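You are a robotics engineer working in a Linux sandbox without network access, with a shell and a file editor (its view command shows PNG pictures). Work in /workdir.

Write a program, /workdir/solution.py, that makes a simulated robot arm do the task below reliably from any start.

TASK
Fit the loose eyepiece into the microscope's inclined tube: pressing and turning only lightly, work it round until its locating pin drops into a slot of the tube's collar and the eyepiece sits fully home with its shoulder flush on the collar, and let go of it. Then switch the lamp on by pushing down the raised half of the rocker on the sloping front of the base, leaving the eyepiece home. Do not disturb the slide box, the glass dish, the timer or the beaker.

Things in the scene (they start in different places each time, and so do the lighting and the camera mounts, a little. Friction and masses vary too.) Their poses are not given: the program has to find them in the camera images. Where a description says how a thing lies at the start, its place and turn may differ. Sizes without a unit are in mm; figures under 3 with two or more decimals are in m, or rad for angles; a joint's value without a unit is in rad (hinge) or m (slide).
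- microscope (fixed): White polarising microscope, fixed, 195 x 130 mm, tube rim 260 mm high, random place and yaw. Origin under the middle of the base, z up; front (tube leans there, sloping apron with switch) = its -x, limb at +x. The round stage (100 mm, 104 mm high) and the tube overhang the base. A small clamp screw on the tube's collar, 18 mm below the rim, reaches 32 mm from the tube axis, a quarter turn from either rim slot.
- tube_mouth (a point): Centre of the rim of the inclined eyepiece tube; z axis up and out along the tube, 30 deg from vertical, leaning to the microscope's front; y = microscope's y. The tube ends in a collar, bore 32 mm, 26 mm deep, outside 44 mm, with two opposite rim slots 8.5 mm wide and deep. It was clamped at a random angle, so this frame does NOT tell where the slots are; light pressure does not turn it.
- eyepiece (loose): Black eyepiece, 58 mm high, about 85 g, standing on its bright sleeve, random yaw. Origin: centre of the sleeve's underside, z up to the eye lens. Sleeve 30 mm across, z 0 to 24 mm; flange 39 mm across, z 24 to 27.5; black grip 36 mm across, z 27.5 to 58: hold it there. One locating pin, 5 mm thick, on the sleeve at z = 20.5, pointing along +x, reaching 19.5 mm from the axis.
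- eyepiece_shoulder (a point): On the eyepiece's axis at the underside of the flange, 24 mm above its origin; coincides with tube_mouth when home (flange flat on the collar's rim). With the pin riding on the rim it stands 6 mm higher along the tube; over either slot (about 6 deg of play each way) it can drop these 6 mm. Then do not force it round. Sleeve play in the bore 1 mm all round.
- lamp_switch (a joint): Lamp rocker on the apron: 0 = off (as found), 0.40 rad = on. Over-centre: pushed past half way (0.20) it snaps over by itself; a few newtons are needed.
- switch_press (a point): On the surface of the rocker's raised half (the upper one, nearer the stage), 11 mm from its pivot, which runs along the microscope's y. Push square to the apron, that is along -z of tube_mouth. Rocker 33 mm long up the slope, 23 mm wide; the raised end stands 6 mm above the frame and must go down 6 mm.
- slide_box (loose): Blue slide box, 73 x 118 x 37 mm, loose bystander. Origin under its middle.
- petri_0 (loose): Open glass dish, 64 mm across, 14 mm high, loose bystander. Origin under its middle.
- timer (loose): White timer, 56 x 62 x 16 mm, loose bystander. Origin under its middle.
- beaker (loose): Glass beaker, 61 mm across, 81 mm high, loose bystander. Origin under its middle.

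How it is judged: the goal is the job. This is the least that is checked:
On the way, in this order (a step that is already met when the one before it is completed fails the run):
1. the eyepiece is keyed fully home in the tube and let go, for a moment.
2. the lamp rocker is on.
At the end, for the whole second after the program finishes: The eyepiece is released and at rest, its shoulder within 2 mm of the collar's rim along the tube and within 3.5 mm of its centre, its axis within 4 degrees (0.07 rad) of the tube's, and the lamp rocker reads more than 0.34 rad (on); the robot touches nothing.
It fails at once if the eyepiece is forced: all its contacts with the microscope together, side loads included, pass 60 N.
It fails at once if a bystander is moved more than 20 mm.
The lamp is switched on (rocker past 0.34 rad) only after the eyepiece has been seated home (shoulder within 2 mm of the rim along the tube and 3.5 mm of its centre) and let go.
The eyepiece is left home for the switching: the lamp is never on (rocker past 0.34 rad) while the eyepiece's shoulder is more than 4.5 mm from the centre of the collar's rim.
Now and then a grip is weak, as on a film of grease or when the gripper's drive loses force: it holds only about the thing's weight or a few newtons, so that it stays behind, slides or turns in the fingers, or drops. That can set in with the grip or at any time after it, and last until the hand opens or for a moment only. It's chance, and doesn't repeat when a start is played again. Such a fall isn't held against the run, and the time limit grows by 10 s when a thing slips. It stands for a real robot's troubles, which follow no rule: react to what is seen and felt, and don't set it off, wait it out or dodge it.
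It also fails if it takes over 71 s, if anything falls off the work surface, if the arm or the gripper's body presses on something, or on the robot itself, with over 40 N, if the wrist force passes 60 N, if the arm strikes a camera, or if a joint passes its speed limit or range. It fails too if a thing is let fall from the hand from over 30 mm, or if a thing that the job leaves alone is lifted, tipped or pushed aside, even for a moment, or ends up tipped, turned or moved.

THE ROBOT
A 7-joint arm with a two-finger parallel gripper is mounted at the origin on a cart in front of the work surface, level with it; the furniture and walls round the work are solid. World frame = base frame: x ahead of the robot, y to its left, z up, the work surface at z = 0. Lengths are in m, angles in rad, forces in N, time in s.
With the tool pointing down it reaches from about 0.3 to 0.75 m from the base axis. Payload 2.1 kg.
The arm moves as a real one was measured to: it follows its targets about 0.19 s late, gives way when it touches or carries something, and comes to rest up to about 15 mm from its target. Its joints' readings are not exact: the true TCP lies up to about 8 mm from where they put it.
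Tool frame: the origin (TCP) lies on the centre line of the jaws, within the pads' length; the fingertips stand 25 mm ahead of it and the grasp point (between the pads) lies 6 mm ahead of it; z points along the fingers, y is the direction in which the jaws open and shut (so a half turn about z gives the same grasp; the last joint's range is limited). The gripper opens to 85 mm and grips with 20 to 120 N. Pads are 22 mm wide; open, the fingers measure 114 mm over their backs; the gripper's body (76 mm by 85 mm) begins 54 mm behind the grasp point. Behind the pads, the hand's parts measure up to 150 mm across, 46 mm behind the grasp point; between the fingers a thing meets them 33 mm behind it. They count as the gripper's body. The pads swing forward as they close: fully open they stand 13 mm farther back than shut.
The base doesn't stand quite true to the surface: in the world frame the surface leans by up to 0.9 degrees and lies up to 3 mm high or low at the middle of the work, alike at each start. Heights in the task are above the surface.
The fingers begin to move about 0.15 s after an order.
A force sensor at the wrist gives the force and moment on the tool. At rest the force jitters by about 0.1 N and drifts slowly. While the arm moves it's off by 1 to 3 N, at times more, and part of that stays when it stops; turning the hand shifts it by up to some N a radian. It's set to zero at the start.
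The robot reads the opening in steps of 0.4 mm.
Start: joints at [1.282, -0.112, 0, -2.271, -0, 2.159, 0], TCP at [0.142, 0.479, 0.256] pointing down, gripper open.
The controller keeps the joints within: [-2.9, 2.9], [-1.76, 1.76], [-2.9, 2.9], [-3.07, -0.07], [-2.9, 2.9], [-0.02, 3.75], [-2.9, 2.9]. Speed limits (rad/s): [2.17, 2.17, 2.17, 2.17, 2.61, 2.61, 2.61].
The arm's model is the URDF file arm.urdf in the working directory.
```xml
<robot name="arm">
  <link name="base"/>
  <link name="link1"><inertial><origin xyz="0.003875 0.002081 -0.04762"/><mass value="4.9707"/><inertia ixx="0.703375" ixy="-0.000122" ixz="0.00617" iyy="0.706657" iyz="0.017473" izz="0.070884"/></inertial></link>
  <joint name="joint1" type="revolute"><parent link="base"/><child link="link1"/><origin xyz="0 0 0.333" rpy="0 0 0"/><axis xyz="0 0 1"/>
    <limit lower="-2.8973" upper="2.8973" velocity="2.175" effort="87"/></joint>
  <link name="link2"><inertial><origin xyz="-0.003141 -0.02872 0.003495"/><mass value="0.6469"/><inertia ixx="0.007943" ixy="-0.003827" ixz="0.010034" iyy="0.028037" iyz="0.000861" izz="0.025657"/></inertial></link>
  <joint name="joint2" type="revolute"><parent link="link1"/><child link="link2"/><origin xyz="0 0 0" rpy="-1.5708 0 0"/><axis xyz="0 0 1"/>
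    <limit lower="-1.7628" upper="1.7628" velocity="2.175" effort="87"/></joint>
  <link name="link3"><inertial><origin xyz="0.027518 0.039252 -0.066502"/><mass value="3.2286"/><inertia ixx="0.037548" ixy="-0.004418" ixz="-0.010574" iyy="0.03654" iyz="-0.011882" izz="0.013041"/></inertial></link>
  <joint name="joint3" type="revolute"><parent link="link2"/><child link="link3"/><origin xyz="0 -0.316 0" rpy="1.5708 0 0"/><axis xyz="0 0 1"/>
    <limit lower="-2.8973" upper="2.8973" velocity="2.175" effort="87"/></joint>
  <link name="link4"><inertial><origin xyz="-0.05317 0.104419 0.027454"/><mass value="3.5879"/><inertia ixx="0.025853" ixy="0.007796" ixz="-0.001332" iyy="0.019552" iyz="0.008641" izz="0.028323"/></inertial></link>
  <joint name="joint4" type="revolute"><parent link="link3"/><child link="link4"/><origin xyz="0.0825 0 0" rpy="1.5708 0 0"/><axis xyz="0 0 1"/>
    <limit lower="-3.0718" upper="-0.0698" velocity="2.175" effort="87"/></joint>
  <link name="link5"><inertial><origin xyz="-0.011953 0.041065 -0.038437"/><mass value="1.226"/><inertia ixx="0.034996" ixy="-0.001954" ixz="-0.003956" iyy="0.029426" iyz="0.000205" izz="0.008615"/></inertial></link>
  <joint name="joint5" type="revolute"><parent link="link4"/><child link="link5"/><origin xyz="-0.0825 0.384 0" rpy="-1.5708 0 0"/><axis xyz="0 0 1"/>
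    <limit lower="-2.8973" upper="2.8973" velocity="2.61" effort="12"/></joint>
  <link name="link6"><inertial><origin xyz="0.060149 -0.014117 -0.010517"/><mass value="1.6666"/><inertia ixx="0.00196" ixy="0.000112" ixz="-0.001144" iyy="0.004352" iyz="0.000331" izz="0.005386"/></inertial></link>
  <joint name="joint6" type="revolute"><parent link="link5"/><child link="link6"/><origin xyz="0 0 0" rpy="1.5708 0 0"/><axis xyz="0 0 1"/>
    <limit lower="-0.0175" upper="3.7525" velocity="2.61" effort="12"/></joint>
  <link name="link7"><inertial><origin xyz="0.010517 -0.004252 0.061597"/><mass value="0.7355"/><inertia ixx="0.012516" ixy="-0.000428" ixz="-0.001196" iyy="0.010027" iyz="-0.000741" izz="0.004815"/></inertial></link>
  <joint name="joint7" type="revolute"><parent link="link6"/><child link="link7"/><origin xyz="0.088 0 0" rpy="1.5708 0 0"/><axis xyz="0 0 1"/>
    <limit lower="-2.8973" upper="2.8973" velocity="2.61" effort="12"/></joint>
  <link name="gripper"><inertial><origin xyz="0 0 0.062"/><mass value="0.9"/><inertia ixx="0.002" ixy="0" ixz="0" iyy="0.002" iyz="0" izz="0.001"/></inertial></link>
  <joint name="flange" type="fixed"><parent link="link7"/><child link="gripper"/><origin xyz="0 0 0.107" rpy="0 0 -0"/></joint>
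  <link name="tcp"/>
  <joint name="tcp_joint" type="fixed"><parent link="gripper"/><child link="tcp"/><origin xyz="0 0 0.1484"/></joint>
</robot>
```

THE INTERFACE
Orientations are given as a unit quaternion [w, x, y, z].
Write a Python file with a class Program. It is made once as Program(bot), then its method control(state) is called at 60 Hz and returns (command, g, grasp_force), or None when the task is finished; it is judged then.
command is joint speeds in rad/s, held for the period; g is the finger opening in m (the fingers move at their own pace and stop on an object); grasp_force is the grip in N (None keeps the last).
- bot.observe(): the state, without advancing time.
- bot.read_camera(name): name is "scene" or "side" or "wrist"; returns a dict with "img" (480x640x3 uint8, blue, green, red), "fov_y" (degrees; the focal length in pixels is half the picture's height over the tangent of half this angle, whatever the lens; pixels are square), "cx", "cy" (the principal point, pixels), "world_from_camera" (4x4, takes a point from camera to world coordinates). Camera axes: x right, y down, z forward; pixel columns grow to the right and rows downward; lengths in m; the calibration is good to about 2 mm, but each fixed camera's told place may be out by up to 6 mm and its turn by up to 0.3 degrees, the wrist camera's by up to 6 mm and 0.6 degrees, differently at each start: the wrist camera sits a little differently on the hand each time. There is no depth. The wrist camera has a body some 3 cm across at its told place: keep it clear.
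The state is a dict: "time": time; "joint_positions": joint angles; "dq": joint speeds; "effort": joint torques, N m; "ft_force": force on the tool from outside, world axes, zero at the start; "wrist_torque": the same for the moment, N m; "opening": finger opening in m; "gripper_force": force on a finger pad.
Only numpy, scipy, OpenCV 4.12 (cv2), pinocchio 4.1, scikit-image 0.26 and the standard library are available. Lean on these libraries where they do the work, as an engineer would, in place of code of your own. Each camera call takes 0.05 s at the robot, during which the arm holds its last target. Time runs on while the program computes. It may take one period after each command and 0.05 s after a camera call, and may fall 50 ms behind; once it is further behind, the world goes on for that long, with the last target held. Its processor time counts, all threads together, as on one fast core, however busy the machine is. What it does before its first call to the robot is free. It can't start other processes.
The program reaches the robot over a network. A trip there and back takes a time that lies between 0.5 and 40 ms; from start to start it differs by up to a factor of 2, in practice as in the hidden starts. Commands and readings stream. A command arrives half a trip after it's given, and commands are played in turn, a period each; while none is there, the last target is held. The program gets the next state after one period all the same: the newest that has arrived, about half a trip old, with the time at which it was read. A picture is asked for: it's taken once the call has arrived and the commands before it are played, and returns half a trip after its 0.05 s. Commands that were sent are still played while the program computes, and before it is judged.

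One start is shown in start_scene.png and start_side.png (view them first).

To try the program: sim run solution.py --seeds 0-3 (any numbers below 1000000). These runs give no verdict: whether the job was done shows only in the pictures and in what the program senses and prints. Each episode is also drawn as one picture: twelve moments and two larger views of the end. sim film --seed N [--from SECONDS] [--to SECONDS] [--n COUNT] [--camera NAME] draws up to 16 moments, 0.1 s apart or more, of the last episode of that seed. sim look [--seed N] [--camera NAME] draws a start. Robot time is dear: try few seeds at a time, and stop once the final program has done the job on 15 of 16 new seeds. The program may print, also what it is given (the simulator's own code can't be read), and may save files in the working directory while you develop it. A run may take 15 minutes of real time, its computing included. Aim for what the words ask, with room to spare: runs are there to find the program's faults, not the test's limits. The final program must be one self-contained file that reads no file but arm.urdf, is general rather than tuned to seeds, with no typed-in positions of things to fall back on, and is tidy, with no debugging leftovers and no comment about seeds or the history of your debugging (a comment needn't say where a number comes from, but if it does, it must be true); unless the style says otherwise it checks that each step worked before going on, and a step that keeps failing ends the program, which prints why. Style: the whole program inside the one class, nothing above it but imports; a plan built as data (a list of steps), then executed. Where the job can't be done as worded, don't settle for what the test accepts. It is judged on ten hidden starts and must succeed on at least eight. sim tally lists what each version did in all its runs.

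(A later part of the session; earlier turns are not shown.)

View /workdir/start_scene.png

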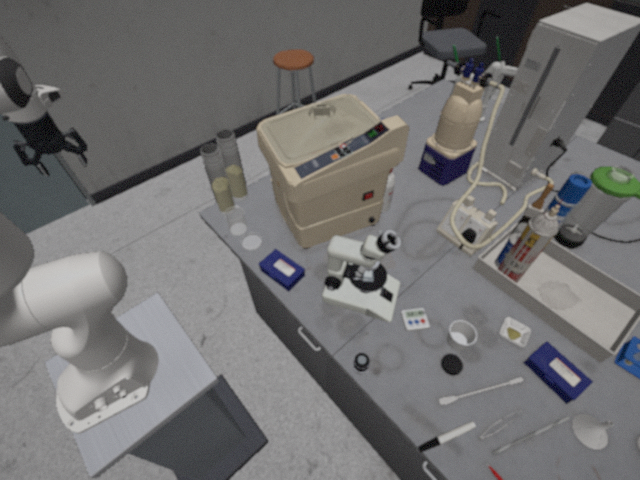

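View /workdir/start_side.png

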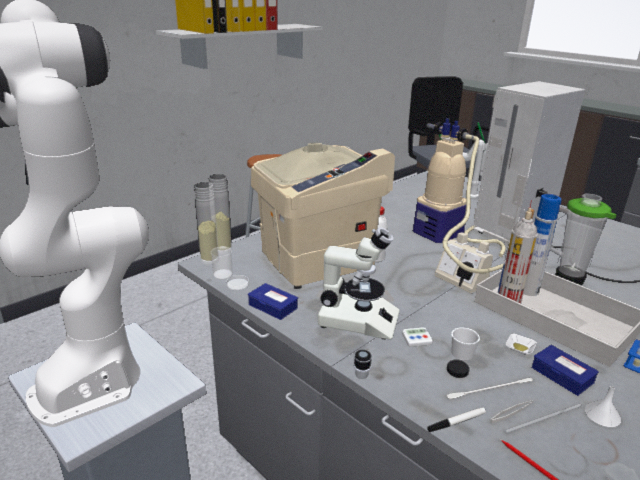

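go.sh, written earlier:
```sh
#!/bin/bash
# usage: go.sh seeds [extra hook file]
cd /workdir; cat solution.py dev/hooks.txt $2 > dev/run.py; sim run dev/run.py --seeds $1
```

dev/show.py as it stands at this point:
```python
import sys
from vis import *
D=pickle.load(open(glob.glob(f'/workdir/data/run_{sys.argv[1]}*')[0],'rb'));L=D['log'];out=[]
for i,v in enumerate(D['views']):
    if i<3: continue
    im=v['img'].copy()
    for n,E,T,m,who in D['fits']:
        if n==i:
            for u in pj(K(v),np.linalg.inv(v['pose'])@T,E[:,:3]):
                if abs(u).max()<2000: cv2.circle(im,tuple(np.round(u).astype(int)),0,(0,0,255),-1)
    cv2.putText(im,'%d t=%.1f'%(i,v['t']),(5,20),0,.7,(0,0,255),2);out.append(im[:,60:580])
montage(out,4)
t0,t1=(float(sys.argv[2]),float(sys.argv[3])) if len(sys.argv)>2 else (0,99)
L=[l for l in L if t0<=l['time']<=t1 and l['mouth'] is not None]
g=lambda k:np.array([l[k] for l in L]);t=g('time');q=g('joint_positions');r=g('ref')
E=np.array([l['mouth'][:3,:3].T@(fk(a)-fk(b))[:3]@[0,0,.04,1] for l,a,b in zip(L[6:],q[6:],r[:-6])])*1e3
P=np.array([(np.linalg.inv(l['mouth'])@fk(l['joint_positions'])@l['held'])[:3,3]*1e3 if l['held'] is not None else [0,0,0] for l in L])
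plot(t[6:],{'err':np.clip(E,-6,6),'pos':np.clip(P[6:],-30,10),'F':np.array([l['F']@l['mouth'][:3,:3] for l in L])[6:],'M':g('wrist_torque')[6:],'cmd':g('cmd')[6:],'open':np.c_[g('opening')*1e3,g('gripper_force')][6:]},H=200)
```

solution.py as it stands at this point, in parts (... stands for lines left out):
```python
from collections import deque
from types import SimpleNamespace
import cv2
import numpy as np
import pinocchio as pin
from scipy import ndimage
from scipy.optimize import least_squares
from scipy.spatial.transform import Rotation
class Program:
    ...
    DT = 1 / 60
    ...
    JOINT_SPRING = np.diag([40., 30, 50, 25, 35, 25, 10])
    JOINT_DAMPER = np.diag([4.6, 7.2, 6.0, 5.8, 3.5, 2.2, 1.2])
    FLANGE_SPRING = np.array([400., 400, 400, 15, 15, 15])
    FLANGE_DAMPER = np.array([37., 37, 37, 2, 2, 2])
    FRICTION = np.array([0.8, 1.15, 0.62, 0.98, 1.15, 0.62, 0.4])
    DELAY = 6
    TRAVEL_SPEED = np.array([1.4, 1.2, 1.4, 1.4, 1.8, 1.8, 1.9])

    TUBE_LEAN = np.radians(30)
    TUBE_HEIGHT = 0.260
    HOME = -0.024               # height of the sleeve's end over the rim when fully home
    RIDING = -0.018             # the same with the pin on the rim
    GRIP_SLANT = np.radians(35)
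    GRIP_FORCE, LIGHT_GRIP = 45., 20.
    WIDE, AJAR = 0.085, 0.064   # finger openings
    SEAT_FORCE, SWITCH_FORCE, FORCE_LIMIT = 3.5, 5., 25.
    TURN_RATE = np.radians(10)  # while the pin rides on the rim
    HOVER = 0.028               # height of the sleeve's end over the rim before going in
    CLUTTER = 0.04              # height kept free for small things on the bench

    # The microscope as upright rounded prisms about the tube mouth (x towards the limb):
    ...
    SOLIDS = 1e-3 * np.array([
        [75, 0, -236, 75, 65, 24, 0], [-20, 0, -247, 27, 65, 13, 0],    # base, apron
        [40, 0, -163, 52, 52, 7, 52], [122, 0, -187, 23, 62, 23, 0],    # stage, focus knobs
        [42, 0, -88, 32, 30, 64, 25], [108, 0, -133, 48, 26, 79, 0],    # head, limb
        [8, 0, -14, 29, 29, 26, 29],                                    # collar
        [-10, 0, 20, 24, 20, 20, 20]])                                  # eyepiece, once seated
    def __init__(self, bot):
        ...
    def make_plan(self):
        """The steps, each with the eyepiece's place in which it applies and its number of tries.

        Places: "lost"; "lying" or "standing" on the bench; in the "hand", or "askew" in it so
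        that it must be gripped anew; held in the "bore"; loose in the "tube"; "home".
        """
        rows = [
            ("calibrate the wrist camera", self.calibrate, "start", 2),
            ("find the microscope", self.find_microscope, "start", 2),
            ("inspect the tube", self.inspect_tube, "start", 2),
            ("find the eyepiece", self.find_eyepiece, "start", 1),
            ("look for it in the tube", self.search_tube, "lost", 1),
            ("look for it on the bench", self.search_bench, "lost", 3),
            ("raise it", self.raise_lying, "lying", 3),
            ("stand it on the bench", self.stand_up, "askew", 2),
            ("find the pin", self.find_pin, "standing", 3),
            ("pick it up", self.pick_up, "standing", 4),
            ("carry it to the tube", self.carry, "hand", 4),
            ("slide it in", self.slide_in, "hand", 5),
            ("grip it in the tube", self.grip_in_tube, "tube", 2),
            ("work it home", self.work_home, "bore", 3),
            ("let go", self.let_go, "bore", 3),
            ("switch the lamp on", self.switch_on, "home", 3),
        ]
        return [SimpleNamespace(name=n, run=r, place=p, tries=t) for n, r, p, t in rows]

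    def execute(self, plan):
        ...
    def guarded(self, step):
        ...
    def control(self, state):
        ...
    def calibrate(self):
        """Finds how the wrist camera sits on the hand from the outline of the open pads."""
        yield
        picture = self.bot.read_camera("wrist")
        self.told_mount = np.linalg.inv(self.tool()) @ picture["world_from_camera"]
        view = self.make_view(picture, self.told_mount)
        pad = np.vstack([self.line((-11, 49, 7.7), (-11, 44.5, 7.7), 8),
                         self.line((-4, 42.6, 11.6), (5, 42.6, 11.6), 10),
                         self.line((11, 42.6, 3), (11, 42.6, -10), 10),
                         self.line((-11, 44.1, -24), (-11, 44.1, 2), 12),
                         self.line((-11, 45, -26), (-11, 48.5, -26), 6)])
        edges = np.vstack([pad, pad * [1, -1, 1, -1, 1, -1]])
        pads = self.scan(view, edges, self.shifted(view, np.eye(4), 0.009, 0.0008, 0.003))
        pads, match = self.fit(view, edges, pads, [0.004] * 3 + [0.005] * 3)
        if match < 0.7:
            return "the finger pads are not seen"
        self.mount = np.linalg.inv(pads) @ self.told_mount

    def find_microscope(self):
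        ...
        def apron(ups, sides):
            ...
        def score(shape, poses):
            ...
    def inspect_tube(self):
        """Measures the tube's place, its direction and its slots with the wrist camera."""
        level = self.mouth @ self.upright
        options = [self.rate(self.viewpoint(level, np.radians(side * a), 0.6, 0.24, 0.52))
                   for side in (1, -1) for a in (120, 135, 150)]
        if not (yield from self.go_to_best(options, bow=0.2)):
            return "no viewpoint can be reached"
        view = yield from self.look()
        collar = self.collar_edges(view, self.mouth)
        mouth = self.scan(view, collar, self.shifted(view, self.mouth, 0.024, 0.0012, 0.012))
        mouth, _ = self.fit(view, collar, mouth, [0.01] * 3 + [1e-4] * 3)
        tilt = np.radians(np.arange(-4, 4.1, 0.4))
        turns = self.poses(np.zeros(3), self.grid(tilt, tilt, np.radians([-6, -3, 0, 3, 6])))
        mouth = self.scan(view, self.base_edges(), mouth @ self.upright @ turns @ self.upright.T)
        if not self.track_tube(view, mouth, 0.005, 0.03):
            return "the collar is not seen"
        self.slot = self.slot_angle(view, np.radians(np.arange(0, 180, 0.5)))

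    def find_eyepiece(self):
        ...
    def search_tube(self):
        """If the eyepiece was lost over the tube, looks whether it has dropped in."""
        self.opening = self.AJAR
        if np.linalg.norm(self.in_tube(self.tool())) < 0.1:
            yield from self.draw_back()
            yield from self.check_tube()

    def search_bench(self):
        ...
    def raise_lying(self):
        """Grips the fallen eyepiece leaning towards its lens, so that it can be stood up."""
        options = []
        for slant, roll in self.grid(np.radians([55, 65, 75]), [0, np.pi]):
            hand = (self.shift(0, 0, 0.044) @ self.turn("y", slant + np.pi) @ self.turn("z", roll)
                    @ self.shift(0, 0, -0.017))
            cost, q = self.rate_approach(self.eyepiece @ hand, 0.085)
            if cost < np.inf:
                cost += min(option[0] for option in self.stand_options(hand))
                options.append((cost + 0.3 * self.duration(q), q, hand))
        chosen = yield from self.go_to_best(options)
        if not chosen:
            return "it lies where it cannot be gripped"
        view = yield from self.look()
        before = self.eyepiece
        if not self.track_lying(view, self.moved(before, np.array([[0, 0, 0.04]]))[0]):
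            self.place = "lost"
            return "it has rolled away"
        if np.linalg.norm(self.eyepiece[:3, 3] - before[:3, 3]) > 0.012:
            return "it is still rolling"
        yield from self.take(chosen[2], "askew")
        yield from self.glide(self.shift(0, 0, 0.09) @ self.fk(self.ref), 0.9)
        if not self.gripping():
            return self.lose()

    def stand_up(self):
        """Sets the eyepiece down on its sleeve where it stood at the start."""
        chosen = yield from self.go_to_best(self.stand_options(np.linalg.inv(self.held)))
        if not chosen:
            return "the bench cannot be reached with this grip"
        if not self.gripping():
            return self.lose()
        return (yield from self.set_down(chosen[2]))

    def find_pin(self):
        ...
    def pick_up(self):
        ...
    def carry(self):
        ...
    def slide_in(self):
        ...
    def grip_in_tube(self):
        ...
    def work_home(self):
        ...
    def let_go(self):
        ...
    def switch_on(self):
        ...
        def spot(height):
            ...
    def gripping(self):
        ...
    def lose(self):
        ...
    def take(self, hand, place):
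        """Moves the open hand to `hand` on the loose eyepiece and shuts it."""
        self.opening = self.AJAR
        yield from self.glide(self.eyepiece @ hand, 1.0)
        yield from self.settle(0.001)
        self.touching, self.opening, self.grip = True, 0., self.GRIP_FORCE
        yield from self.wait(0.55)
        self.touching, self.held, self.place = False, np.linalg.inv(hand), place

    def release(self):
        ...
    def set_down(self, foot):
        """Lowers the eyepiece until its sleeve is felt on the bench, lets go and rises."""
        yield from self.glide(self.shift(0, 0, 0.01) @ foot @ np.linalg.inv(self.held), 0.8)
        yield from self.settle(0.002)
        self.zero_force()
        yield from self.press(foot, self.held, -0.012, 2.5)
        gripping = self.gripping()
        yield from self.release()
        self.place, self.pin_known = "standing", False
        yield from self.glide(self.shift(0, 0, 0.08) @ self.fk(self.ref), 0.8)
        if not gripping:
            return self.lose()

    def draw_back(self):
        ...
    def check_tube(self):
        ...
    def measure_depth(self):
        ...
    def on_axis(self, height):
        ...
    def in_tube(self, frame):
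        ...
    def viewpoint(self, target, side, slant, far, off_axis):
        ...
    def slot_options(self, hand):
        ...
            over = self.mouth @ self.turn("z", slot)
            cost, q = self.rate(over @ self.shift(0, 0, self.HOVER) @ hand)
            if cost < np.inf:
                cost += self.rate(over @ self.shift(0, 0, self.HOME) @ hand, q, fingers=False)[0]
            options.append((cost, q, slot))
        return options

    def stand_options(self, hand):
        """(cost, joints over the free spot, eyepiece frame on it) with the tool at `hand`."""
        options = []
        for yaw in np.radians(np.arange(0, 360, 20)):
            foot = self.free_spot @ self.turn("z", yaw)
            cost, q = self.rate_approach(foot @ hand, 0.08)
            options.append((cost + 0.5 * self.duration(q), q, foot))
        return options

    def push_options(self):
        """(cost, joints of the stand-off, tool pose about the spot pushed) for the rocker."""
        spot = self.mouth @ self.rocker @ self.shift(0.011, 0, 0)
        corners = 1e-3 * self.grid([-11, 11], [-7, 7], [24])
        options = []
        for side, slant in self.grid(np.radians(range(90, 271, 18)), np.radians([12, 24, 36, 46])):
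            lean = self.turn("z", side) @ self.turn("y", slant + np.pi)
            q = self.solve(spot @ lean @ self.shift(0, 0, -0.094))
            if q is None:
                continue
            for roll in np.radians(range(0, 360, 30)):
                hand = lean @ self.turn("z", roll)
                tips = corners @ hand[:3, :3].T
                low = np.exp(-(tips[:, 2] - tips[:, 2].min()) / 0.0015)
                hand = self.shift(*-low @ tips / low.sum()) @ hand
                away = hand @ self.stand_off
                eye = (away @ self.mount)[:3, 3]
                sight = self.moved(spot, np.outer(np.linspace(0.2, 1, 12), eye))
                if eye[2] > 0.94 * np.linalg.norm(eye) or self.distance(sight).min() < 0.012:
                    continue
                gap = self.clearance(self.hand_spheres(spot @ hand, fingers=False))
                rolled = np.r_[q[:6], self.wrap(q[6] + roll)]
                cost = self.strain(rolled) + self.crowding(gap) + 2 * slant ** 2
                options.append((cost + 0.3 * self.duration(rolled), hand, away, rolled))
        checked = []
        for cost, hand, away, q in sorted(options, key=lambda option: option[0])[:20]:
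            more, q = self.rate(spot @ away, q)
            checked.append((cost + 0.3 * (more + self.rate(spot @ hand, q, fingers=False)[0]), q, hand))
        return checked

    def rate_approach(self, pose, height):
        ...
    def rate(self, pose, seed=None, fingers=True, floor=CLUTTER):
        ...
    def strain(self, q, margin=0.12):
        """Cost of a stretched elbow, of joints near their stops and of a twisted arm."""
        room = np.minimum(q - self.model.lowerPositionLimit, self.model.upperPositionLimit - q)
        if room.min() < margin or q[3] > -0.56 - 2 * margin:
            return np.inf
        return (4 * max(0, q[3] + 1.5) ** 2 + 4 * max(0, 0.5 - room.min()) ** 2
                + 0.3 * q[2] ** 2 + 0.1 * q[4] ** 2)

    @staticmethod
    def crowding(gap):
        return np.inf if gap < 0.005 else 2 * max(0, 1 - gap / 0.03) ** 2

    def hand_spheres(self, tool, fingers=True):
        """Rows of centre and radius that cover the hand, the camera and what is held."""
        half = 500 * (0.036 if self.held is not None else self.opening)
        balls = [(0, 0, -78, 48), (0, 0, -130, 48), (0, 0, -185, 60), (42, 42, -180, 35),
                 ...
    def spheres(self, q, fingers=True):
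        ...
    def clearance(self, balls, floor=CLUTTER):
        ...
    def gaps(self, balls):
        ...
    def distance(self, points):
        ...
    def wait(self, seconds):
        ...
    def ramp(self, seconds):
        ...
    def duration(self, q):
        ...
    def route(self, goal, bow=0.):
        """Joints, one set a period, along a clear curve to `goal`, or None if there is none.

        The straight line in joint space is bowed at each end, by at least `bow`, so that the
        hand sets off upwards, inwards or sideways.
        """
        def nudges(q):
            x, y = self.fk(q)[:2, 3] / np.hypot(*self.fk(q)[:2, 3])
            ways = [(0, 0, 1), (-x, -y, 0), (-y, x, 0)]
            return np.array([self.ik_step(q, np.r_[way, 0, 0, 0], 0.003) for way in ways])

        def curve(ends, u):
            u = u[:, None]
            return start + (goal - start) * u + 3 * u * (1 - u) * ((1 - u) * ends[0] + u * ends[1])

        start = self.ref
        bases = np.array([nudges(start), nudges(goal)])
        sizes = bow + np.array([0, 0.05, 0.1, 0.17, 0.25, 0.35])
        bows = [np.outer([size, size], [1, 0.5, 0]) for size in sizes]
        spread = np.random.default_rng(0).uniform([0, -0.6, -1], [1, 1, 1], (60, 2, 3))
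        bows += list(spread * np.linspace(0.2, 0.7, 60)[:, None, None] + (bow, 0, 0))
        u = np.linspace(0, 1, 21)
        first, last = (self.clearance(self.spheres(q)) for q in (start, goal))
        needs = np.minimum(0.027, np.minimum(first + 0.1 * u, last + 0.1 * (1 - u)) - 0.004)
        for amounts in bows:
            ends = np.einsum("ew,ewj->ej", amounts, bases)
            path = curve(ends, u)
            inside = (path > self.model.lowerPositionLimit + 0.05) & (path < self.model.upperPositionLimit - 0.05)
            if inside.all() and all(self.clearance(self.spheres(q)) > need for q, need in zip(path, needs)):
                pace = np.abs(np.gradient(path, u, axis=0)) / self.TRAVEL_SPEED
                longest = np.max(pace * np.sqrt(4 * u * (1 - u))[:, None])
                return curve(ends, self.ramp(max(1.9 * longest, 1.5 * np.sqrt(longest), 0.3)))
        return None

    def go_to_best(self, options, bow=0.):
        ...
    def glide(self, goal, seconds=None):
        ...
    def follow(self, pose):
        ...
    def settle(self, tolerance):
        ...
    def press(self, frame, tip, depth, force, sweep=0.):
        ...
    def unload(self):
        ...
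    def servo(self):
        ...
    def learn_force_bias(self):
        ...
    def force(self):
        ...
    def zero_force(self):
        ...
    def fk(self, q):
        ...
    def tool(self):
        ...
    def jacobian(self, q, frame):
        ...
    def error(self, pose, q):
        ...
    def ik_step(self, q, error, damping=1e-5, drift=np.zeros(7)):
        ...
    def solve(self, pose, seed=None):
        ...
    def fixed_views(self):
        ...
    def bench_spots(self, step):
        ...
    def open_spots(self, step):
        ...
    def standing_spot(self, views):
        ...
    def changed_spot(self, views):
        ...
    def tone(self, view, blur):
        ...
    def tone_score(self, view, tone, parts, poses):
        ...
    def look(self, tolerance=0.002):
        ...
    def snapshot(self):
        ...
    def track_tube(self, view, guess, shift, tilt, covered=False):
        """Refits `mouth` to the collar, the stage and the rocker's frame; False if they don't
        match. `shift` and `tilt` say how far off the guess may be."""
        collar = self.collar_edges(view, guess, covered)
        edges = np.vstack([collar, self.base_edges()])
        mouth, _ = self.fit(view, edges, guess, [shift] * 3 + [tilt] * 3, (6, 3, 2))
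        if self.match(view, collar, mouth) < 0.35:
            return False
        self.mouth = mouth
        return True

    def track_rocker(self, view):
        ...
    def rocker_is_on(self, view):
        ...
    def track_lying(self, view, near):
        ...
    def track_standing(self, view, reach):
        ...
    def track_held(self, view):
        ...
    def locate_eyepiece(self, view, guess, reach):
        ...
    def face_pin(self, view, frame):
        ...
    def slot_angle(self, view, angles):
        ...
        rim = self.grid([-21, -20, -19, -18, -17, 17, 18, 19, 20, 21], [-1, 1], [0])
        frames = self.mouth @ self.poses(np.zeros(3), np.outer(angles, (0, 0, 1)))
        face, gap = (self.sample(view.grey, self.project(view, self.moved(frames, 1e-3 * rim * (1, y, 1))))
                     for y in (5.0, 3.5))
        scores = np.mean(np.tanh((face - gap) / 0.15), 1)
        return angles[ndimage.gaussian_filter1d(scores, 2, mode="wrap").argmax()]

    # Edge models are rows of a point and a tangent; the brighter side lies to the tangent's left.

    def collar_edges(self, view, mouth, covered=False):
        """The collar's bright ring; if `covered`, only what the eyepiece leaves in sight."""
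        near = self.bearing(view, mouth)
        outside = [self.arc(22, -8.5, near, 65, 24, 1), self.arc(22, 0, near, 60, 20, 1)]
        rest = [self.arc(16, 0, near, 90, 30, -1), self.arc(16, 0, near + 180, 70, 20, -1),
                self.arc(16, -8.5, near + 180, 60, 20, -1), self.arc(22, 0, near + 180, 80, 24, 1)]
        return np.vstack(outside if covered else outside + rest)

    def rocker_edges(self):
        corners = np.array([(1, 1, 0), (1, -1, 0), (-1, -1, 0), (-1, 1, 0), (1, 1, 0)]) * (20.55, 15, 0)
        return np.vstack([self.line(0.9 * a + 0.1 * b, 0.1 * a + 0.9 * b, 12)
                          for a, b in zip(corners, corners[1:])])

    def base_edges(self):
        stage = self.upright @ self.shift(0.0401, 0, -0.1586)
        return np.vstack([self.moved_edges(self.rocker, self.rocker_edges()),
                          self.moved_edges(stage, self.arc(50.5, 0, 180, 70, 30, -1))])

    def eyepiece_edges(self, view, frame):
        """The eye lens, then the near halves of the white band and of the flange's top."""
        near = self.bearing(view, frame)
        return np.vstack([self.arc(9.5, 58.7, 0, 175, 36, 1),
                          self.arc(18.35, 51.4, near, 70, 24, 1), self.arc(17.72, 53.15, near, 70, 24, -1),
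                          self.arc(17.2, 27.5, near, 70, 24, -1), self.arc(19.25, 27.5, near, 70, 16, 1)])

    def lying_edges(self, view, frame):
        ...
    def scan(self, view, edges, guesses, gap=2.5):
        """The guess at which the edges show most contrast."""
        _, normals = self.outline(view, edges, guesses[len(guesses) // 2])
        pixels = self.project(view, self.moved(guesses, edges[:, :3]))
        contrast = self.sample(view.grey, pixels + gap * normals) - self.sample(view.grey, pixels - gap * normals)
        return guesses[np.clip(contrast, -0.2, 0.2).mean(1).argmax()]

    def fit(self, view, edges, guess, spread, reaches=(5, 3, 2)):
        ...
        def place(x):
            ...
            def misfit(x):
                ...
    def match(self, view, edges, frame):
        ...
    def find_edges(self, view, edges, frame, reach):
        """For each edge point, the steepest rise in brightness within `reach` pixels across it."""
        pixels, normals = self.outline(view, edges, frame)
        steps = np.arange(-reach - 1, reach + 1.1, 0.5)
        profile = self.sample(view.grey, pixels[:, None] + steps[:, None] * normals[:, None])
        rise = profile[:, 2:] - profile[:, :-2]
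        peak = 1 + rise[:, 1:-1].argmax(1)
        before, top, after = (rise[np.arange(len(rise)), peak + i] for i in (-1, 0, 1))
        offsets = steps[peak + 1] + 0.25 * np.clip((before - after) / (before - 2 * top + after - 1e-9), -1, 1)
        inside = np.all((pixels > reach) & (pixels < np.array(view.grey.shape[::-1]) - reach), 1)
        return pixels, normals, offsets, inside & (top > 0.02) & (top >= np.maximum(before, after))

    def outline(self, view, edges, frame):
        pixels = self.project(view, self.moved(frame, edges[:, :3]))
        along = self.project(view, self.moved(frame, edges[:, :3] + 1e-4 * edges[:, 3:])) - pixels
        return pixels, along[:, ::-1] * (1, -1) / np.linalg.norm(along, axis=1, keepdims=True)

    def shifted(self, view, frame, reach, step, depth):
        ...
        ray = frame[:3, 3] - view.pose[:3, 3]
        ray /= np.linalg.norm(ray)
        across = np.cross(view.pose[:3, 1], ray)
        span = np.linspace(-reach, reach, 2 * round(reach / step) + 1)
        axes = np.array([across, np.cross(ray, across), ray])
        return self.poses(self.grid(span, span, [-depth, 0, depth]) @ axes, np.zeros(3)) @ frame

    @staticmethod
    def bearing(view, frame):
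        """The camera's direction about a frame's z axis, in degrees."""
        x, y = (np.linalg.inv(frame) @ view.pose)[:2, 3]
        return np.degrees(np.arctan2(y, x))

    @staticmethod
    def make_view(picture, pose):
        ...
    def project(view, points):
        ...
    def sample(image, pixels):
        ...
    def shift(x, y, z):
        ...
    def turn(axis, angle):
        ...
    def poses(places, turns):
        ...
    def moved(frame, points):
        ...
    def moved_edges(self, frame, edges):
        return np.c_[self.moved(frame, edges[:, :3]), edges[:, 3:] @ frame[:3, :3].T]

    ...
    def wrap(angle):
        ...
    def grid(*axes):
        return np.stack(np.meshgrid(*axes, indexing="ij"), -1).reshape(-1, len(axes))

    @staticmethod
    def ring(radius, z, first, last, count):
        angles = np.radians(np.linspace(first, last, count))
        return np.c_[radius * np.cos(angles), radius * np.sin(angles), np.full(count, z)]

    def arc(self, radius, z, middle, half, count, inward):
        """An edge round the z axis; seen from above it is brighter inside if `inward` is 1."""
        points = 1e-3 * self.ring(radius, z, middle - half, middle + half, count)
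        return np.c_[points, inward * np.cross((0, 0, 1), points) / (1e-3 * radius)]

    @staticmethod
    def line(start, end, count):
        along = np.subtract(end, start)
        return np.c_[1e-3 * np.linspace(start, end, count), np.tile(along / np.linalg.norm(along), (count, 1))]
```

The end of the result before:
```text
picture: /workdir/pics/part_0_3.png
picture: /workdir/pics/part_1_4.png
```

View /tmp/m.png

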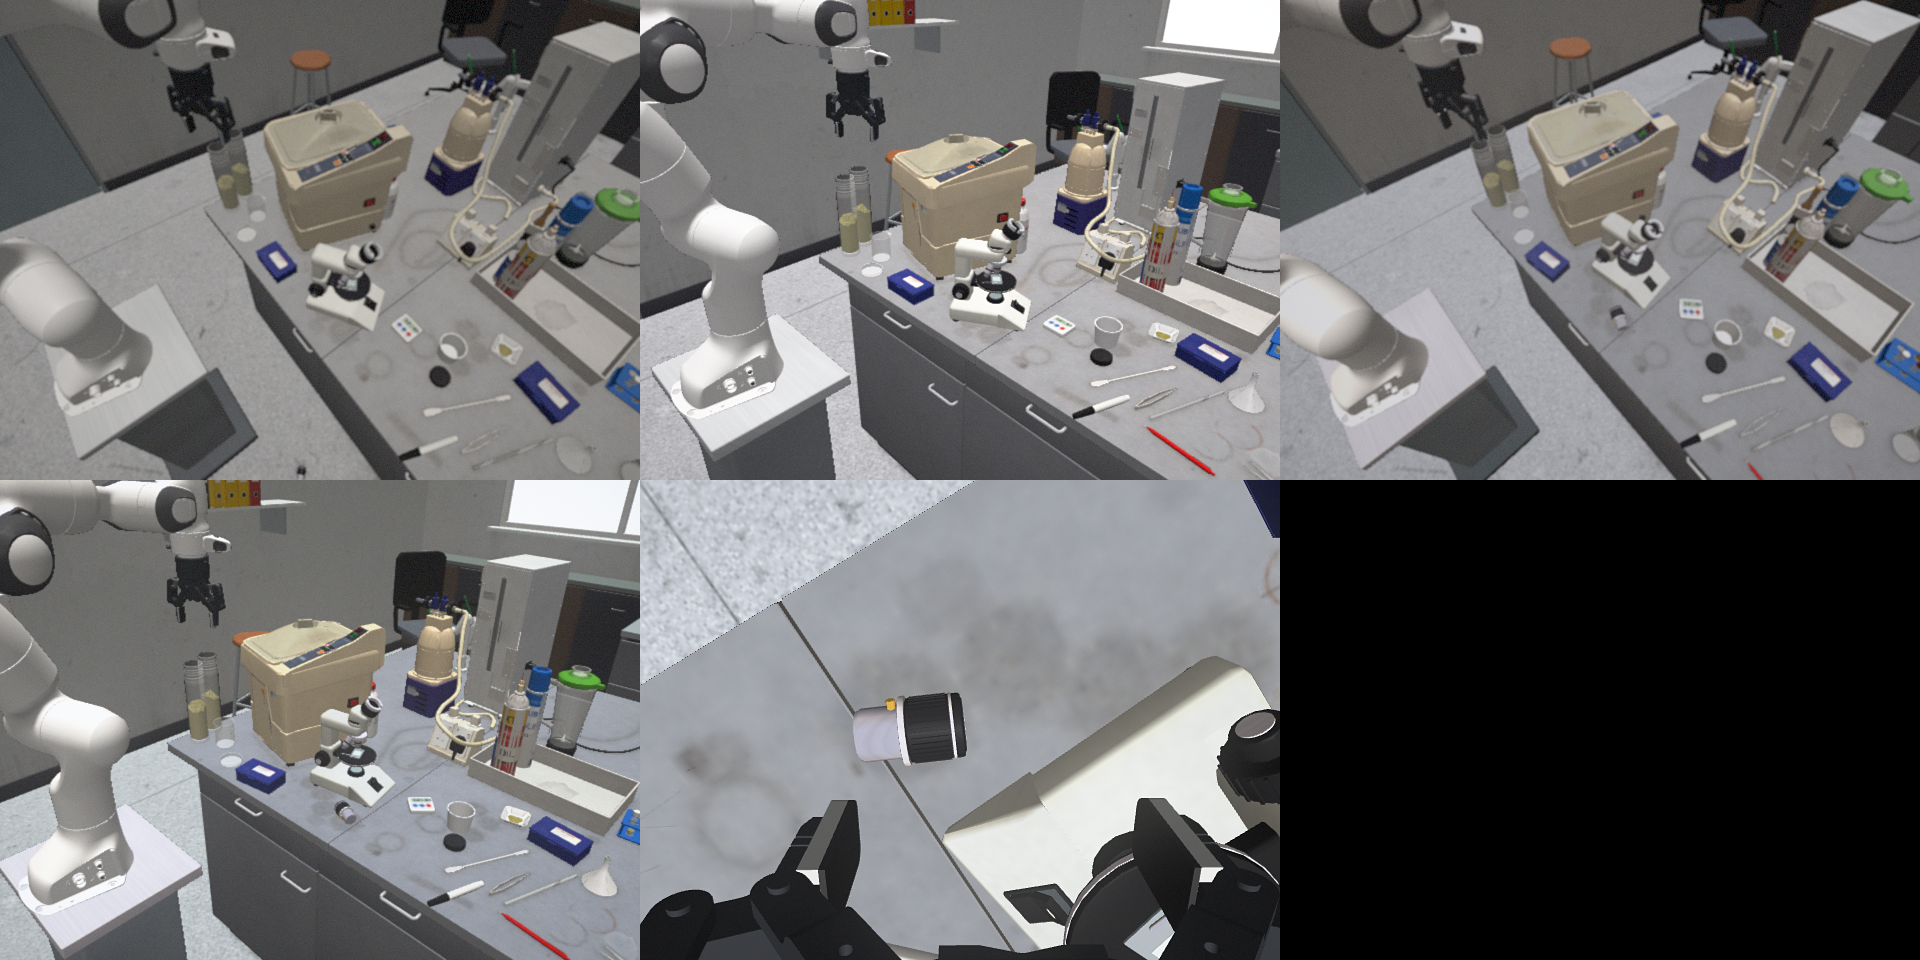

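```bash
cd /workdir; cat > dev/ed.py <<'E'
s=open('/workdir/solution.py').read()
def rep(a,b):
    global s
    assert s.count(a)>=1,a
    s=s.replace(a,b)
def sect(a,b,new):
    global s
    i=s.index(a);j=s.index(b,i);s=s[:i]+new+s[j:]
def save(): open('/workdir/solution.py','w').write(s)
E
python3 - <<'E'
exec(open('/workdir/dev/ed.py').read())
# polarity-free edges
rep("""    # Edge models are rows of a point and a tangent; the brighter side lies to the tangent's left.""",
"""    # Edge models are rows of a point, a tangent and a flag. The brighter side lies to the
    # tangent's left or, if the flag is set, on either side, depending on the light.""")
sect('    def arc(self','@@' if 0 else '    @staticmethod\n    def line','''    def arc(self, radius, z, middle, half, count, inward):
        """An edge round the z axis; seen from above it is brighter inside (`inward` 1), outside
        (-1) or on either side (0)."""
        points = 1e-3 * self.ring(radius, z, middle - half, middle + half, count)
        along = (inward or 1) * np.cross((0, 0, 1), points) / (1e-3 * radius)
        return np.c_[points, along, np.full(count, inward == 0)]

''')
rep("        return np.c_[1e-3 * np.linspace(start, end, count), np.tile(along / np.linalg.norm(along), (count, 1))]",
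"        return np.c_[1e-3 * np.linspace(start, end, count),\n                     np.tile([*along / np.linalg.norm(along), 0], (count, 1))]")
rep("edges[:, 3:] @ frame[:3, :3].T]","edges[:, 3:6] @ frame[:3, :3].T, edges[:, 6]]")
rep("1e-4 * edges[:, 3:]))","1e-4 * edges[:, 3:6]))")
rep("[1, -1, 1, -1, 1, -1]])","[1, -1, 1, -1, 1, -1, 1]])")
rep("        rise = profile[:, 2:] - profile[:, :-2]\n","        rise = profile[:, 2:] - profile[:, :-2]\n        rise = np.where(edges[:, 6:], np.abs(rise), rise)\n")
rep("        return guesses[np.clip(contrast","        contrast = np.where(edges[:, 6], np.abs(contrast) / 2, contrast)\n        return guesses[np.clip(contrast")
rep("self.arc(22, 0, near, 60, 20, 1)","self.arc(22, 0, near, 60, 20, 0)")
rep("self.arc(16, 0, near + 180, 70, 20, -1)","self.arc(16, 0, near + 180, 70, 20, 0)")
rep("self.arc(22, 0, near + 180, 80, 24, 1)","self.arc(22, 0, near + 180, 80, 24, 0)")
rep(", self.arc(19.25, 27.5, near, 70, 16, 1)])","])")
rep("[36:-16]","[36:]")
sect('    def base_edges','    def eyepiece_edges','''    def base_edges(self, view, mouth):
        """The rocker's frame and the stage's front, as far as the microscope doesn't hide them."""
        stage = self.upright @ self.shift(0.0401, 0, -0.1586)
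        edges = np.vstack([self.moved_edges(self.rocker, self.rocker_edges()),
                           self.moved_edges(stage, self.arc(50.5, 0, 180, 70, 30, -1))])
        sights = np.linspace(self.moved(mouth, edges[:, :3]), view.pose[:3, 3], 30)[2:]
        return edges[self.distance(sights.reshape(-1, 3)).reshape(len(sights), -1).min(0) > 0]

''')
rep("np.vstack([collar, self.base_edges()])","np.vstack([collar, self.base_edges(view, guess)])")
rep("        mouth = self.scan(view, self.base_edges(), mouth @ self.upright @ turns @ self.upright.T)","        guesses = mouth @ self.upright @ turns @ self.upright.T\n        mouth = self.scan(view, self.base_edges(view, mouth), guesses)")
rep("np.radians([-6, -3, 0, 3, 6])","np.radians(range(-9, 10, 3))")
# lying grips
rep("    WIDE, AJAR = 0.085, 0.064   # finger openings","    WIDE, AJAR, NARROW = 0.085, 0.064, 0.050    # finger openings")
rep('''        """Grips the fallen eyepiece leaning towards its lens, so that it can be stood up."""
        options = []
        for slant, roll in self.grid(np.radians([55, 65, 75]), [0, np.pi]):
            hand = (self.shift(0, 0, 0.044) @ self.turn("y", slant + np.pi) @ self.turn("z", roll)
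                    @ self.shift(0, 0, -0.017))
''','''        """Grips the fallen eyepiece, if possible leaning towards its lens so as to stand it up."""
        self.opening = self.NARROW
        options = []
        for cant, slant, roll in self.grid([0, -0.2, 0.2], np.radians([55, 68, 82, 100, 120]), [0, np.pi]):
            hand = (self.shift(0, 0, 0.045) @ self.turn("z", cant) @ self.turn("y", slant + np.pi)
                    @ self.turn("z", roll) @ self.shift(0, 0, -0.018))
''')
rep('''                cost += min(option[0] for option in self.stand_options(hand))
''','''                cost += 8 * abs(cant) + min(option[0] for option in self.stand_options(hand, 45))
''')
rep("self.stand_options(np.linalg.inv(self.held))","self.stand_options(np.linalg.inv(self.held), 15)")
rep('''        """Sets the eyepiece down on its sleeve where it stood at the start."""''','''        """Sets the eyepiece down where it stood at the start, if possible on its sleeve."""''')
rep('''        return (yield from self.set_down(chosen[2]))
''','''        trouble = yield from self.set_down(chosen[2])
        return "it could only be laid down for a better grip" if self.place == "lying" else trouble
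''')
rep('"askew", 2)','"askew", 3)')
sect('    def stand_options','    def push_options','''    def stand_options(self, hand, step):
        """(cost, joints over the free spot, eyepiece frame on it) with the tool at `hand`.

        The eyepiece may be left leaning a little, as it then rights itself. With a grip too flat
        even for that, it is laid down with its lens towards the robot.
        """
        x, y = self.free_spot[:2, 3]
        side = np.arctan2(hand[1, 3] - 0.1 * hand[1, 2], hand[0, 3] - 0.1 * hand[0, 2])
        slant = np.arccos(-hand[2, 2])
        if slant < np.radians(88):
            lean = np.clip(slant - np.radians(66), 0, np.radians(14))
            rest, yaws, extra = self.shift(0, 0, 0.015 * lean), np.arange(0, 360, step), 4 * lean
        else:
            lean = np.pi / 2
            rest, yaws, extra = self.shift(0.03, 0, 0.019), np.array([-60, -30, 30, 60]), 6
        options = []
        for yaw in np.arctan2(y, x) + np.radians(yaws):
            foot = self.free_spot @ self.turn("z", yaw) @ rest @ self.turn("y", -lean) @ self.turn("z", -side)
            cost, q = self.rate_approach(foot @ hand, 0.08)
            options.append((cost + extra + 0.5 * self.duration(q), q, foot))
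        return options

''')
rep("yield from self.press(foot, self.held, -0.012, 2.5)","yield from self.press(self.shift(*foot[:3, 3]), self.held, -0.012, 2.5)")
rep('''        self.place, self.pin_known = "standing", False
''','''        self.place, self.pin_known = "standing" if foot[2, 2] > 0.5 else "lying", False
        if self.place == "standing":
            self.eyepiece = self.shift(*self.eyepiece[:3, 3])
''')
rep('''        """Lowers the eyepiece until its sleeve is felt on the bench, lets go and rises."""''','''        """Lowers the eyepiece to the frame `foot` until the bench is felt, lets go and rises."""''')
rep('''        self.opening = self.AJAR
        yield from self.glide(self.eyepiece @ hand, 1.0)''','''        self.opening = min(self.opening, self.AJAR)
        yield from self.glide(self.eyepiece @ hand, 1.0)''')
# carry: upwards only, so that the load stays over the bench
rep("bows = [np.outer([size, size], [1, 0.5, 0]) for size in sizes]","bows = [np.outer([size, size], [1, 0.5 * (self.held is None), 0]) for size in sizes]")
save()
E
sed -i 's/E=np.array(\[l\[/E=np.array([l[/' dev/show.py; cd dev; OPENBLAS_NUM_THREADS=1 python3 t11.py 100 | tail -1; ./go.sh 5-12 | grep -v -e ': done' -e drawn
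```

```text
seed 5: ran (29.51 s, 0.6 s of it while the program computed)
  peaks (forces smoothed over 0.04 s; joint_speed as a share of its limit): {'wrist_N': 7.54, 'joint_speed': 0.72}
  printed:
          2.8 tube True [-9.33  0.86  2.72] [ 0.74  0.33 -1.22] m 0.78
          13.2 held [-0.7   0.66  0.37] pitch 0.1 pinbear 14.4 m 0.99
          16.9 held [-0.79  0.65  0.35] pitch 0.2 pinbear 14.4 m 0.99
          16.9 tube True [ 2.63  1.19 -3.67] [ 0.81 -0.42 -0.2 ] m 0.84 rel [-2.63  0.18 31.49]
          17.9 held [-0.8   0.64  0.33] pitch 0.2 pinbear 14.4 m 0.99
          17.9 tube True [-0.01 -0.37  0.23] [ 0.08 -0.06 -0.02] m 0.57 rel [-0.09  0.33  5.02]
          20.2 press end [  0.02  -0.11 -23.69] Fmax [0.63 0.71 4.6 ] F [0.18 0.18 4.6 ] None
          20.4 held [-0.84  0.64  0.29] pitch 0.3 pinbear 14.4 m 0.99
          20.4 tube True [ 0.03 -0.39  0.15] [ 0.01 -0.04 -0.  ] m 0.93 rel [ -0.     0.15 -23.64]
          21.9 tube True [-0.24  0.53 -0.7 ] [ 0.03 -0.04 -0.01] m 0.89
          21.9 in tube [ -1.02  -0.32 -23.43] tilt 0.5 m 0.99
          24.0 rocker True [ 1.91 -5.35  0.16] m 1.00 on False
          26.6 press end [0.37 0.03 4.58] Fmax [1.39 3.58 9.06] F [1.18 1.86 6.92] None
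          28.1 rocker True [ 0.23 -0.13 -0.11] m 0.98 on True
    gripF [46, 46, 46, 46, 46, 46, 46, 46, 46, 46, 46, 46, 46, 46, 46, 46, 46] Fmax 11.4
    log 177169130
seed 6: ran (24.38 s, 0.37 s of it while the program computed)
  peaks (forces smoothed over 0.04 s; joint_speed as a share of its limit): {'wrist_N': 6.94, 'joint_speed': 0.71}
  printed:
          3.0 tube True [-8.64 11.28  4.5 ] [ 0.86 -0.12 -0.87] m 0.76
          8.9 held [0.72 0.54 1.29] pitch 0.3 pinbear 64.6 m 0.99
          12.0 held [0.87 0.62 1.42] pitch 0.3 pinbear 64.6 m 0.99
          12.0 tube True [-0.85 -0.24  1.93] [ 0.21  1.03 -0.25] m 0.75 rel [ 0.24  0.52 25.95]
          12.9 held [0.86 0.62 1.4 ] pitch 0.3 pinbear 64.6 m 0.99
          12.9 tube True [ 0.52 -0.35  0.32] [-0.01  0.05  0.05] m 0.52 rel [-0.42  0.39  4.5 ]
          13.4 held [0.85 0.63 1.38] pitch 0.3 pinbear 64.6 m 0.99
          13.4 tube True [-0.    0.01 -0.03] [ 0.02 -0.    0.04] m 0.52 rel [-0.07  0.13  5.01]
          15.8 press end [ -0.15  -0.38 -24.21] Fmax [1.27 0.75 4.33] F [ 0.59 -0.23  4.33] None
          16.0 held [0.81 0.63 1.37] pitch 0.5 pinbear 64.6 m 0.99
          16.0 tube True [ 0.59 -0.26 -0.18] [-0.02  0.01  0.03] m 0.95 rel [ -0.89  -0.08 -23.89]
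          17.5 tube True [-0.51  0.53  0.6 ] [ 0.01  0.01 -0.  ] m 0.95
          17.5 in tube [ -1.69   0.29 -23.98] tilt 0.6 m 1.00
          19.2 rocker True [  6.51  -2.84 -11.27] m 0.98 on False
          21.5 press end [0.97 0.14 7.63] Fmax [2.01 2.69 9.59] F [0.94 1.54 7.05] None
          23.1 rocker True [ 0.   -0.21  0.27] m 0.96 on True
    gripF [47, 47, 47, 47, 47, 47, 47, 47, 47, 47, 47, 47, 47, 47, 47, 47] Fmax 11.5
    log 447719267
seed 7: ran (31.84 s, 0.46 s of it while the program computed)
  peaks (forces smoothed over 0.04 s; joint_speed as a share of its limit): {'wrist_N': 7.08, 'joint_speed': 0.72}
  printed:
          2.7 tube True [-10.32  -2.09   4.67] [ 0.73  0.13 -0.71] m 0.88
          16.5 held [0.67 0.36 1.54] pitch 0.3 pinbear -65.1 m 1.00
          18.4 held [0.62 0.46 1.53] pitch 0.3 pinbear -65.6 m 1.00
          18.4 tube True [ 2.06 -0.27 -2.64] [ 0.33 -0.62  0.11] m 0.88 rel [-2.6   1.82 30.47]
          19.4 held [0.61 0.45 1.52] pitch 0.3 pinbear -65.6 m 1.00
          19.4 tube True [ 0.11 -0.25  0.12] [-0.03  0.02  0.05] m 0.51 rel [-0.23  0.3   5.02]
          22.0 press end [ -0.35   0.2  -26.23] Fmax [0.81 0.61 3.65] F [0.2  0.52 2.74] None
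          22.1 held [ 4.43  0.45 -1.86] pitch 1.0 pinbear -65.6 m 0.99
          22.1 tube True [ 0.17 -0.4   0.21] [-0.06  0.04  0.06] m 0.93 rel [ -1.06  -0.72 -23.86]
          23.6 tube True [-0.32  0.86 -0.24] [ 0.05 -0.06 -0.03] m 0.98
          23.6 in tube [ -1.38  -0.02 -23.67] tilt 0.6 m 1.00
          26.4 rocker True [-0.63 -1.57 -3.16] m 0.98 on False
          29.0 press end [0.73 0.15 6.49] Fmax [2.9  3.59 7.86] F [1.3  1.63 6.47] None
          30.5 rocker True [ 0.04 -0.19 -0.15] m 0.98 on True
    gripF [47, 23, 23, 23, 23, 23, 23, 23, 23, 23, 23, 23, 24] Fmax 13.0
    log 466077921
seed 8: ran (21.93 s, 0.5 s of it while the program computed)
  peaks (forces smoothed over 0.04 s; joint_speed as a share of its limit): {'wrist_N': 7.96, 'joint_speed': 0.67}
  printed:
          2.7 tube True [-3.92  4.46  0.37] [ 0.74 -0.24 -1.34] m 0.75
          7.6 held [0.96 0.31 1.48] pitch 0.2 pinbear 13.2 m 0.99
          9.0 held [0.97 0.44 1.46] pitch 0.3 pinbear 13.7 m 0.99
          9.0 tube True [ 1.61 -0.46 -2.44] [ 0.21 -0.68  0.1 ] m 0.86 rel [-2.18  1.92 31.33]
          9.9 held [0.95 0.44 1.44] pitch 0.3 pinbear 13.7 m 0.98
          9.9 tube True [-0.03 -0.14  0.28] [-0.03  0.01  0.06] m 0.61 rel [0.09 0.24 4.92]
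          12.4 press end [ -0.12  -0.15 -23.82] Fmax [0.52 0.74 4.  ] F [0.05 0.49 4.  ] None
          12.6 held [0.9  0.43 1.39] pitch 0.5 pinbear 13.7 m 0.99
          12.6 tube True [ 0.01 -0.36  0.02] [-0.05  0.02  0.04] m 0.91 rel [ -0.12   0.18 -23.68]
          14.1 tube True [-0.17  0.81 -0.25] [ 0.03 -0.04 -0.01] m 0.89
          14.1 in tube [ -1.25  -0.51 -23.66] tilt 0.6 m 1.00
          16.4 rocker True [-0.64 -4.17  0.32] m 0.94 on False
          19.1 press end [0.84 0.2  4.97] Fmax [ 4.06  3.91 10.77] F [1.82 1.79 6.37] None
          20.6 rocker True [ 0.05 -0.08  0.03] m 0.94 on True
    gripF [47, 47, 47, 47, 47, 47, 47, 47, 47, 47, 47, 47] Fmax 11.8
    log 545654356
seed 9: ran (23.43 s, 0.35 s of it while the program computed)
  peaks (forces smoothed over 0.04 s; joint_speed as a share of its limit): {'wrist_N': 7.74, 'joint_speed': 0.71}
  printed:
          2.8 tube True [-15.1    4.28   5.97] [ 0.98 -0.13 -1.23] m 0.83
          8.0 held [1.   0.52 1.47] pitch 0.2 pinbear 15.1 m 0.99
          9.9 held [1.07 0.64 1.64] pitch 0.2 pinbear 15.1 m 0.99
          9.9 tube True [ 1.79 -1.61 -1.48] [-0.02 -0.64  0.03] m 0.84 rel [-1.78  2.72 29.17]
          11.0 held [1.05 0.64 1.62] pitch 0.2 pinbear 15.1 m 0.99
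          11.0 tube True [-0.02 -0.19  0.17] [-0.05  0.    0.01] m 0.53 rel [-0.08  0.4   5.  ]
          13.5 press end [ -0.27   0.05 -23.92] Fmax [0.48 0.67 3.71] F [0.25 0.47 3.71] None
          13.7 held [1.01 0.65 1.56] pitch 0.4 pinbear 15.1 m 0.98
          13.7 tube True [-0.05 -0.5   0.03] [-0.03  0.03  0.02] m 0.84 rel [ -0.3    0.47 -23.68]
          15.2 tube True [-0.19  0.91 -0.35] [ 0.03 -0.03 -0.02] m 0.82
          15.2 in tube [ -1.18  -0.07 -23.5 ] tilt 0.5 m 0.97
          17.8 rocker True [ 1.66 -4.37 -1.95] m 0.92 on False
          20.6 press end [0.75 0.06 3.13] Fmax [2.27 2.85 6.67] F [1.98 2.49 6.65] None
          22.1 rocker True [-0.16 -0.35 -0.29] m 0.92 on True
    gripF [46, 46, 46, 46, 46, 46, 46, 46, 46, 46, 46, 46, 46, 46] Fmax 14.3
    log 363772927
seed 10: ran (22.55 s, 0.38 s of it while the program computed)
  peaks (forces smoothed over 0.04 s; joint_speed as a share of its limit): {'wrist_N': 9.14, 'joint_speed': 0.66}
  printed:
          2.8 tube True [-13.63   1.43   6.27] [1.21 0.37 0.18] m 0.83
          8.3 held [0.31 0.29 1.17] pitch 0.3 pinbear -65.3 m 0.99
          9.9 held [0.32 0.4  1.13] pitch 0.3 pinbear -65.4 m 0.98
          9.9 tube True [ 2.19  0.9  -4.96] [ 0.99 -0.48 -0.28] m 0.80 rel [-2.25 -0.26 33.72]
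          11.1 held [0.31 0.39 1.13] pitch 0.3 pinbear -66.8 m 0.98
          11.1 tube True [ 0.02 -0.35  0.28] [ 0.05 -0.08 -0.01] m 0.50 rel [-0.1   0.32  4.92]
          13.5 press end [ -0.08  -0.13 -23.71] Fmax [0.65 0.84 4.29] F [-0.03  0.06  4.29] None
          13.7 held [0.26 0.39 1.08] pitch 0.5 pinbear -66.8 m 0.99
          13.7 tube True [ 0.13 -0.36  0.06] [-0.   -0.04  0.  ] m 0.95 rel [ -0.14   0.11 -23.6 ]
          15.1 tube True [-0.18  0.28 -0.74] [ 0.01 -0.04 -0.  ] m 0.95
          15.1 in tube [ -1.26   0.13 -23.14] tilt 0.6 m 1.00
          17.0 rocker True [ 0.18 -5.61  2.6 ] m 0.94 on False
          19.7 press end [ 0.93 -0.11  3.88] Fmax [ 4.1   5.27 12.63] F [2.74 3.14 7.81] None
          21.2 rocker True [-0.28 -0.58 -0.94] m 0.94 on True
    gripF [46, 46, 46, 46, 46, 46, 46, 46, 46, 46, 46, 46, 46] Fmax 15.7
    log 806423075
seed 11: ran (23.42 s, 0.43 s of it while the program computed)
  peaks (forces smoothed over 0.04 s; joint_speed as a share of its limit): {'wrist_N': 7.21, 'joint_speed': 0.72}
  printed:
          2.9 tube True [-9.16  1.98  4.41] [-0.5   0.18 -2.96] m 0.82
          8.4 held [0.74 0.46 1.53] pitch 0.3 pinbear 63.9 m 0.99
          11.4 held [0.86 0.55 1.68] pitch 0.5 pinbear 63.9 m 0.98
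          11.4 tube True [ 0.16 -1.    1.03] [-0.3   0.22  0.12] m 0.74 rel [-0.88  1.4  26.76]
          12.3 held [0.86 0.56 1.68] pitch 0.5 pinbear 63.9 m 0.98
          12.3 tube True [ 0.42 -0.09 -0.1 ] [-0.03 -0.02  0.01] m 0.46 rel [-0.39  0.12  5.06]
          14.7 press end [ -0.88  -0.66 -24.28] Fmax [0.71 0.76 4.32] F [0.32 0.54 4.1 ] None
          14.9 held [0.81 0.58 1.65] pitch 0.7 pinbear 69.9 m 0.98
          14.9 tube True [ 0.38 -0.07 -0.41] [-0.02 -0.01  0.  ] m 0.82 rel [ -1.44  -0.62 -23.75]
          16.4 tube True [-0.59  0.26  0.65] [-0.01 -0.01  0.  ] m 0.82
          16.4 in tube [ -1.99   0.37 -23.84] tilt 1.1 m 0.99
          18.1 rocker True [ 3.47  1.36 -9.12] m 0.98 on False
          20.6 press end [0.78 0.28 7.7 ] Fmax [ 2.51  2.84 10.02] F [0.63 1.08 6.78] None
          22.1 rocker True [ 0.03 -0.05  0.94] m 0.98 on True
    gripF [46, 46, 46, 46, 46, 46, 46, 46, 46, 46, 46, 46, 46, 46, 46] Fmax 13.3
    log 732765770
seed 12: ran (23.46 s, 0.42 s of it while the program computed)
  peaks (forces smoothed over 0.04 s; joint_speed as a share of its limit): {'wrist_N': 7.46, 'joint_speed': 0.72}
  printed:
          3.0 tube True [-8.5  -1.82  3.33] [-0.31  0.27 -2.75] m 0.80
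          7.9 held [0.84 0.44 1.44] pitch 0.2 pinbear 4.8 m 0.98
          11.6 held [0.93 0.51 1.57] pitch 0.3 pinbear 4.8 m 0.98
          11.6 tube True [ 0.3  -0.48  1.49] [ 0.09  0.59 -0.3 ] m 0.80 rel [-1.    0.91 26.23]
          12.5 held [0.94 0.51 1.58] pitch 0.3 pinbear 4.3 m 0.98
          12.5 tube True [ 0.39 -0.11  0.14] [-0.01  0.06  0.01] m 0.57 rel [-0.38  0.14  4.82]
          14.8 press end [ -0.59  -0.28 -24.09] Fmax [0.82 0.72 4.51] F [0.56 0.27 4.51] None
          15.0 held [0.89 0.52 1.51] pitch 0.5 pinbear 4.8 m 0.98
          15.0 tube True [ 0.45 -0.15 -0.29] [-0.01  0.04  0.01] m 0.86 rel [ -1.06  -0.08 -23.67]
          16.5 tube True [-0.42  0.45  0.59] [0.01 0.01 0.  ] m 0.84
          16.5 in tube [ -1.76   0.33 -23.77] tilt 0.6 m 0.99
          18.1 rocker True [  6.16  -1.92 -11.04] m 0.98 on False
          20.6 press end [0.81 0.27 7.79] Fmax [2.73 2.37 9.68] F [0.97 1.4  7.06] None
          22.1 rocker True [ 0.02 -0.19  0.36] m 0.98 on True
    gripF [47, 47, 47, 47, 47, 47, 47, 47, 47, 47, 47, 47, 47, 47, 47, 47] Fmax 13.2
    log 519161580
8 run
multiprocessing.pool.RemoteTraceback: 
"""
Traceback (most recent call last):
  File "/workdir/dev/t11.py", line 36, in one
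    q=p.ref;next(g);tick[0]+=1;p.state['joint_positions']=p.ref;info['jump']=max(info['jump'],abs(p.ref-q).max()*60)
            ~~~~^^^
  File "/workdir/solution.py", line 402, in slide_in
    depth = yield from self.measure_depth()
            ^^^^^^^^^^^^^^^^^^^^^^^^^^^^^^^
  File "/workdir/solution.py", line 547, in measure_depth
    self.track_tube(view, self.mouth, 0.001, 0.002, covered=True)
    ~~~~~~~~~~~~~~~^^^^^^^^^^^^^^^^^^^^^^^^^^^^^^^^^^^^^^^^^^^^^^
TypeError: one.<locals>.<lambda>() got an unexpected keyword argument 'covered'
"""

The above exception was the direct cause of the following exception:

Traceback (most recent call last):
  File "/workdir/dev/t11.py", line 42, in <module>
    with Pool(4) as P: R=P.map(one,range(int(sys.argv[1])))
                         ~~~~~^^^^^^^^^^^^^^^^^^^^^^^^^^^^^
TypeError: one.<locals>.<lambda>() got an unexpected keyword argument 'covered'
```

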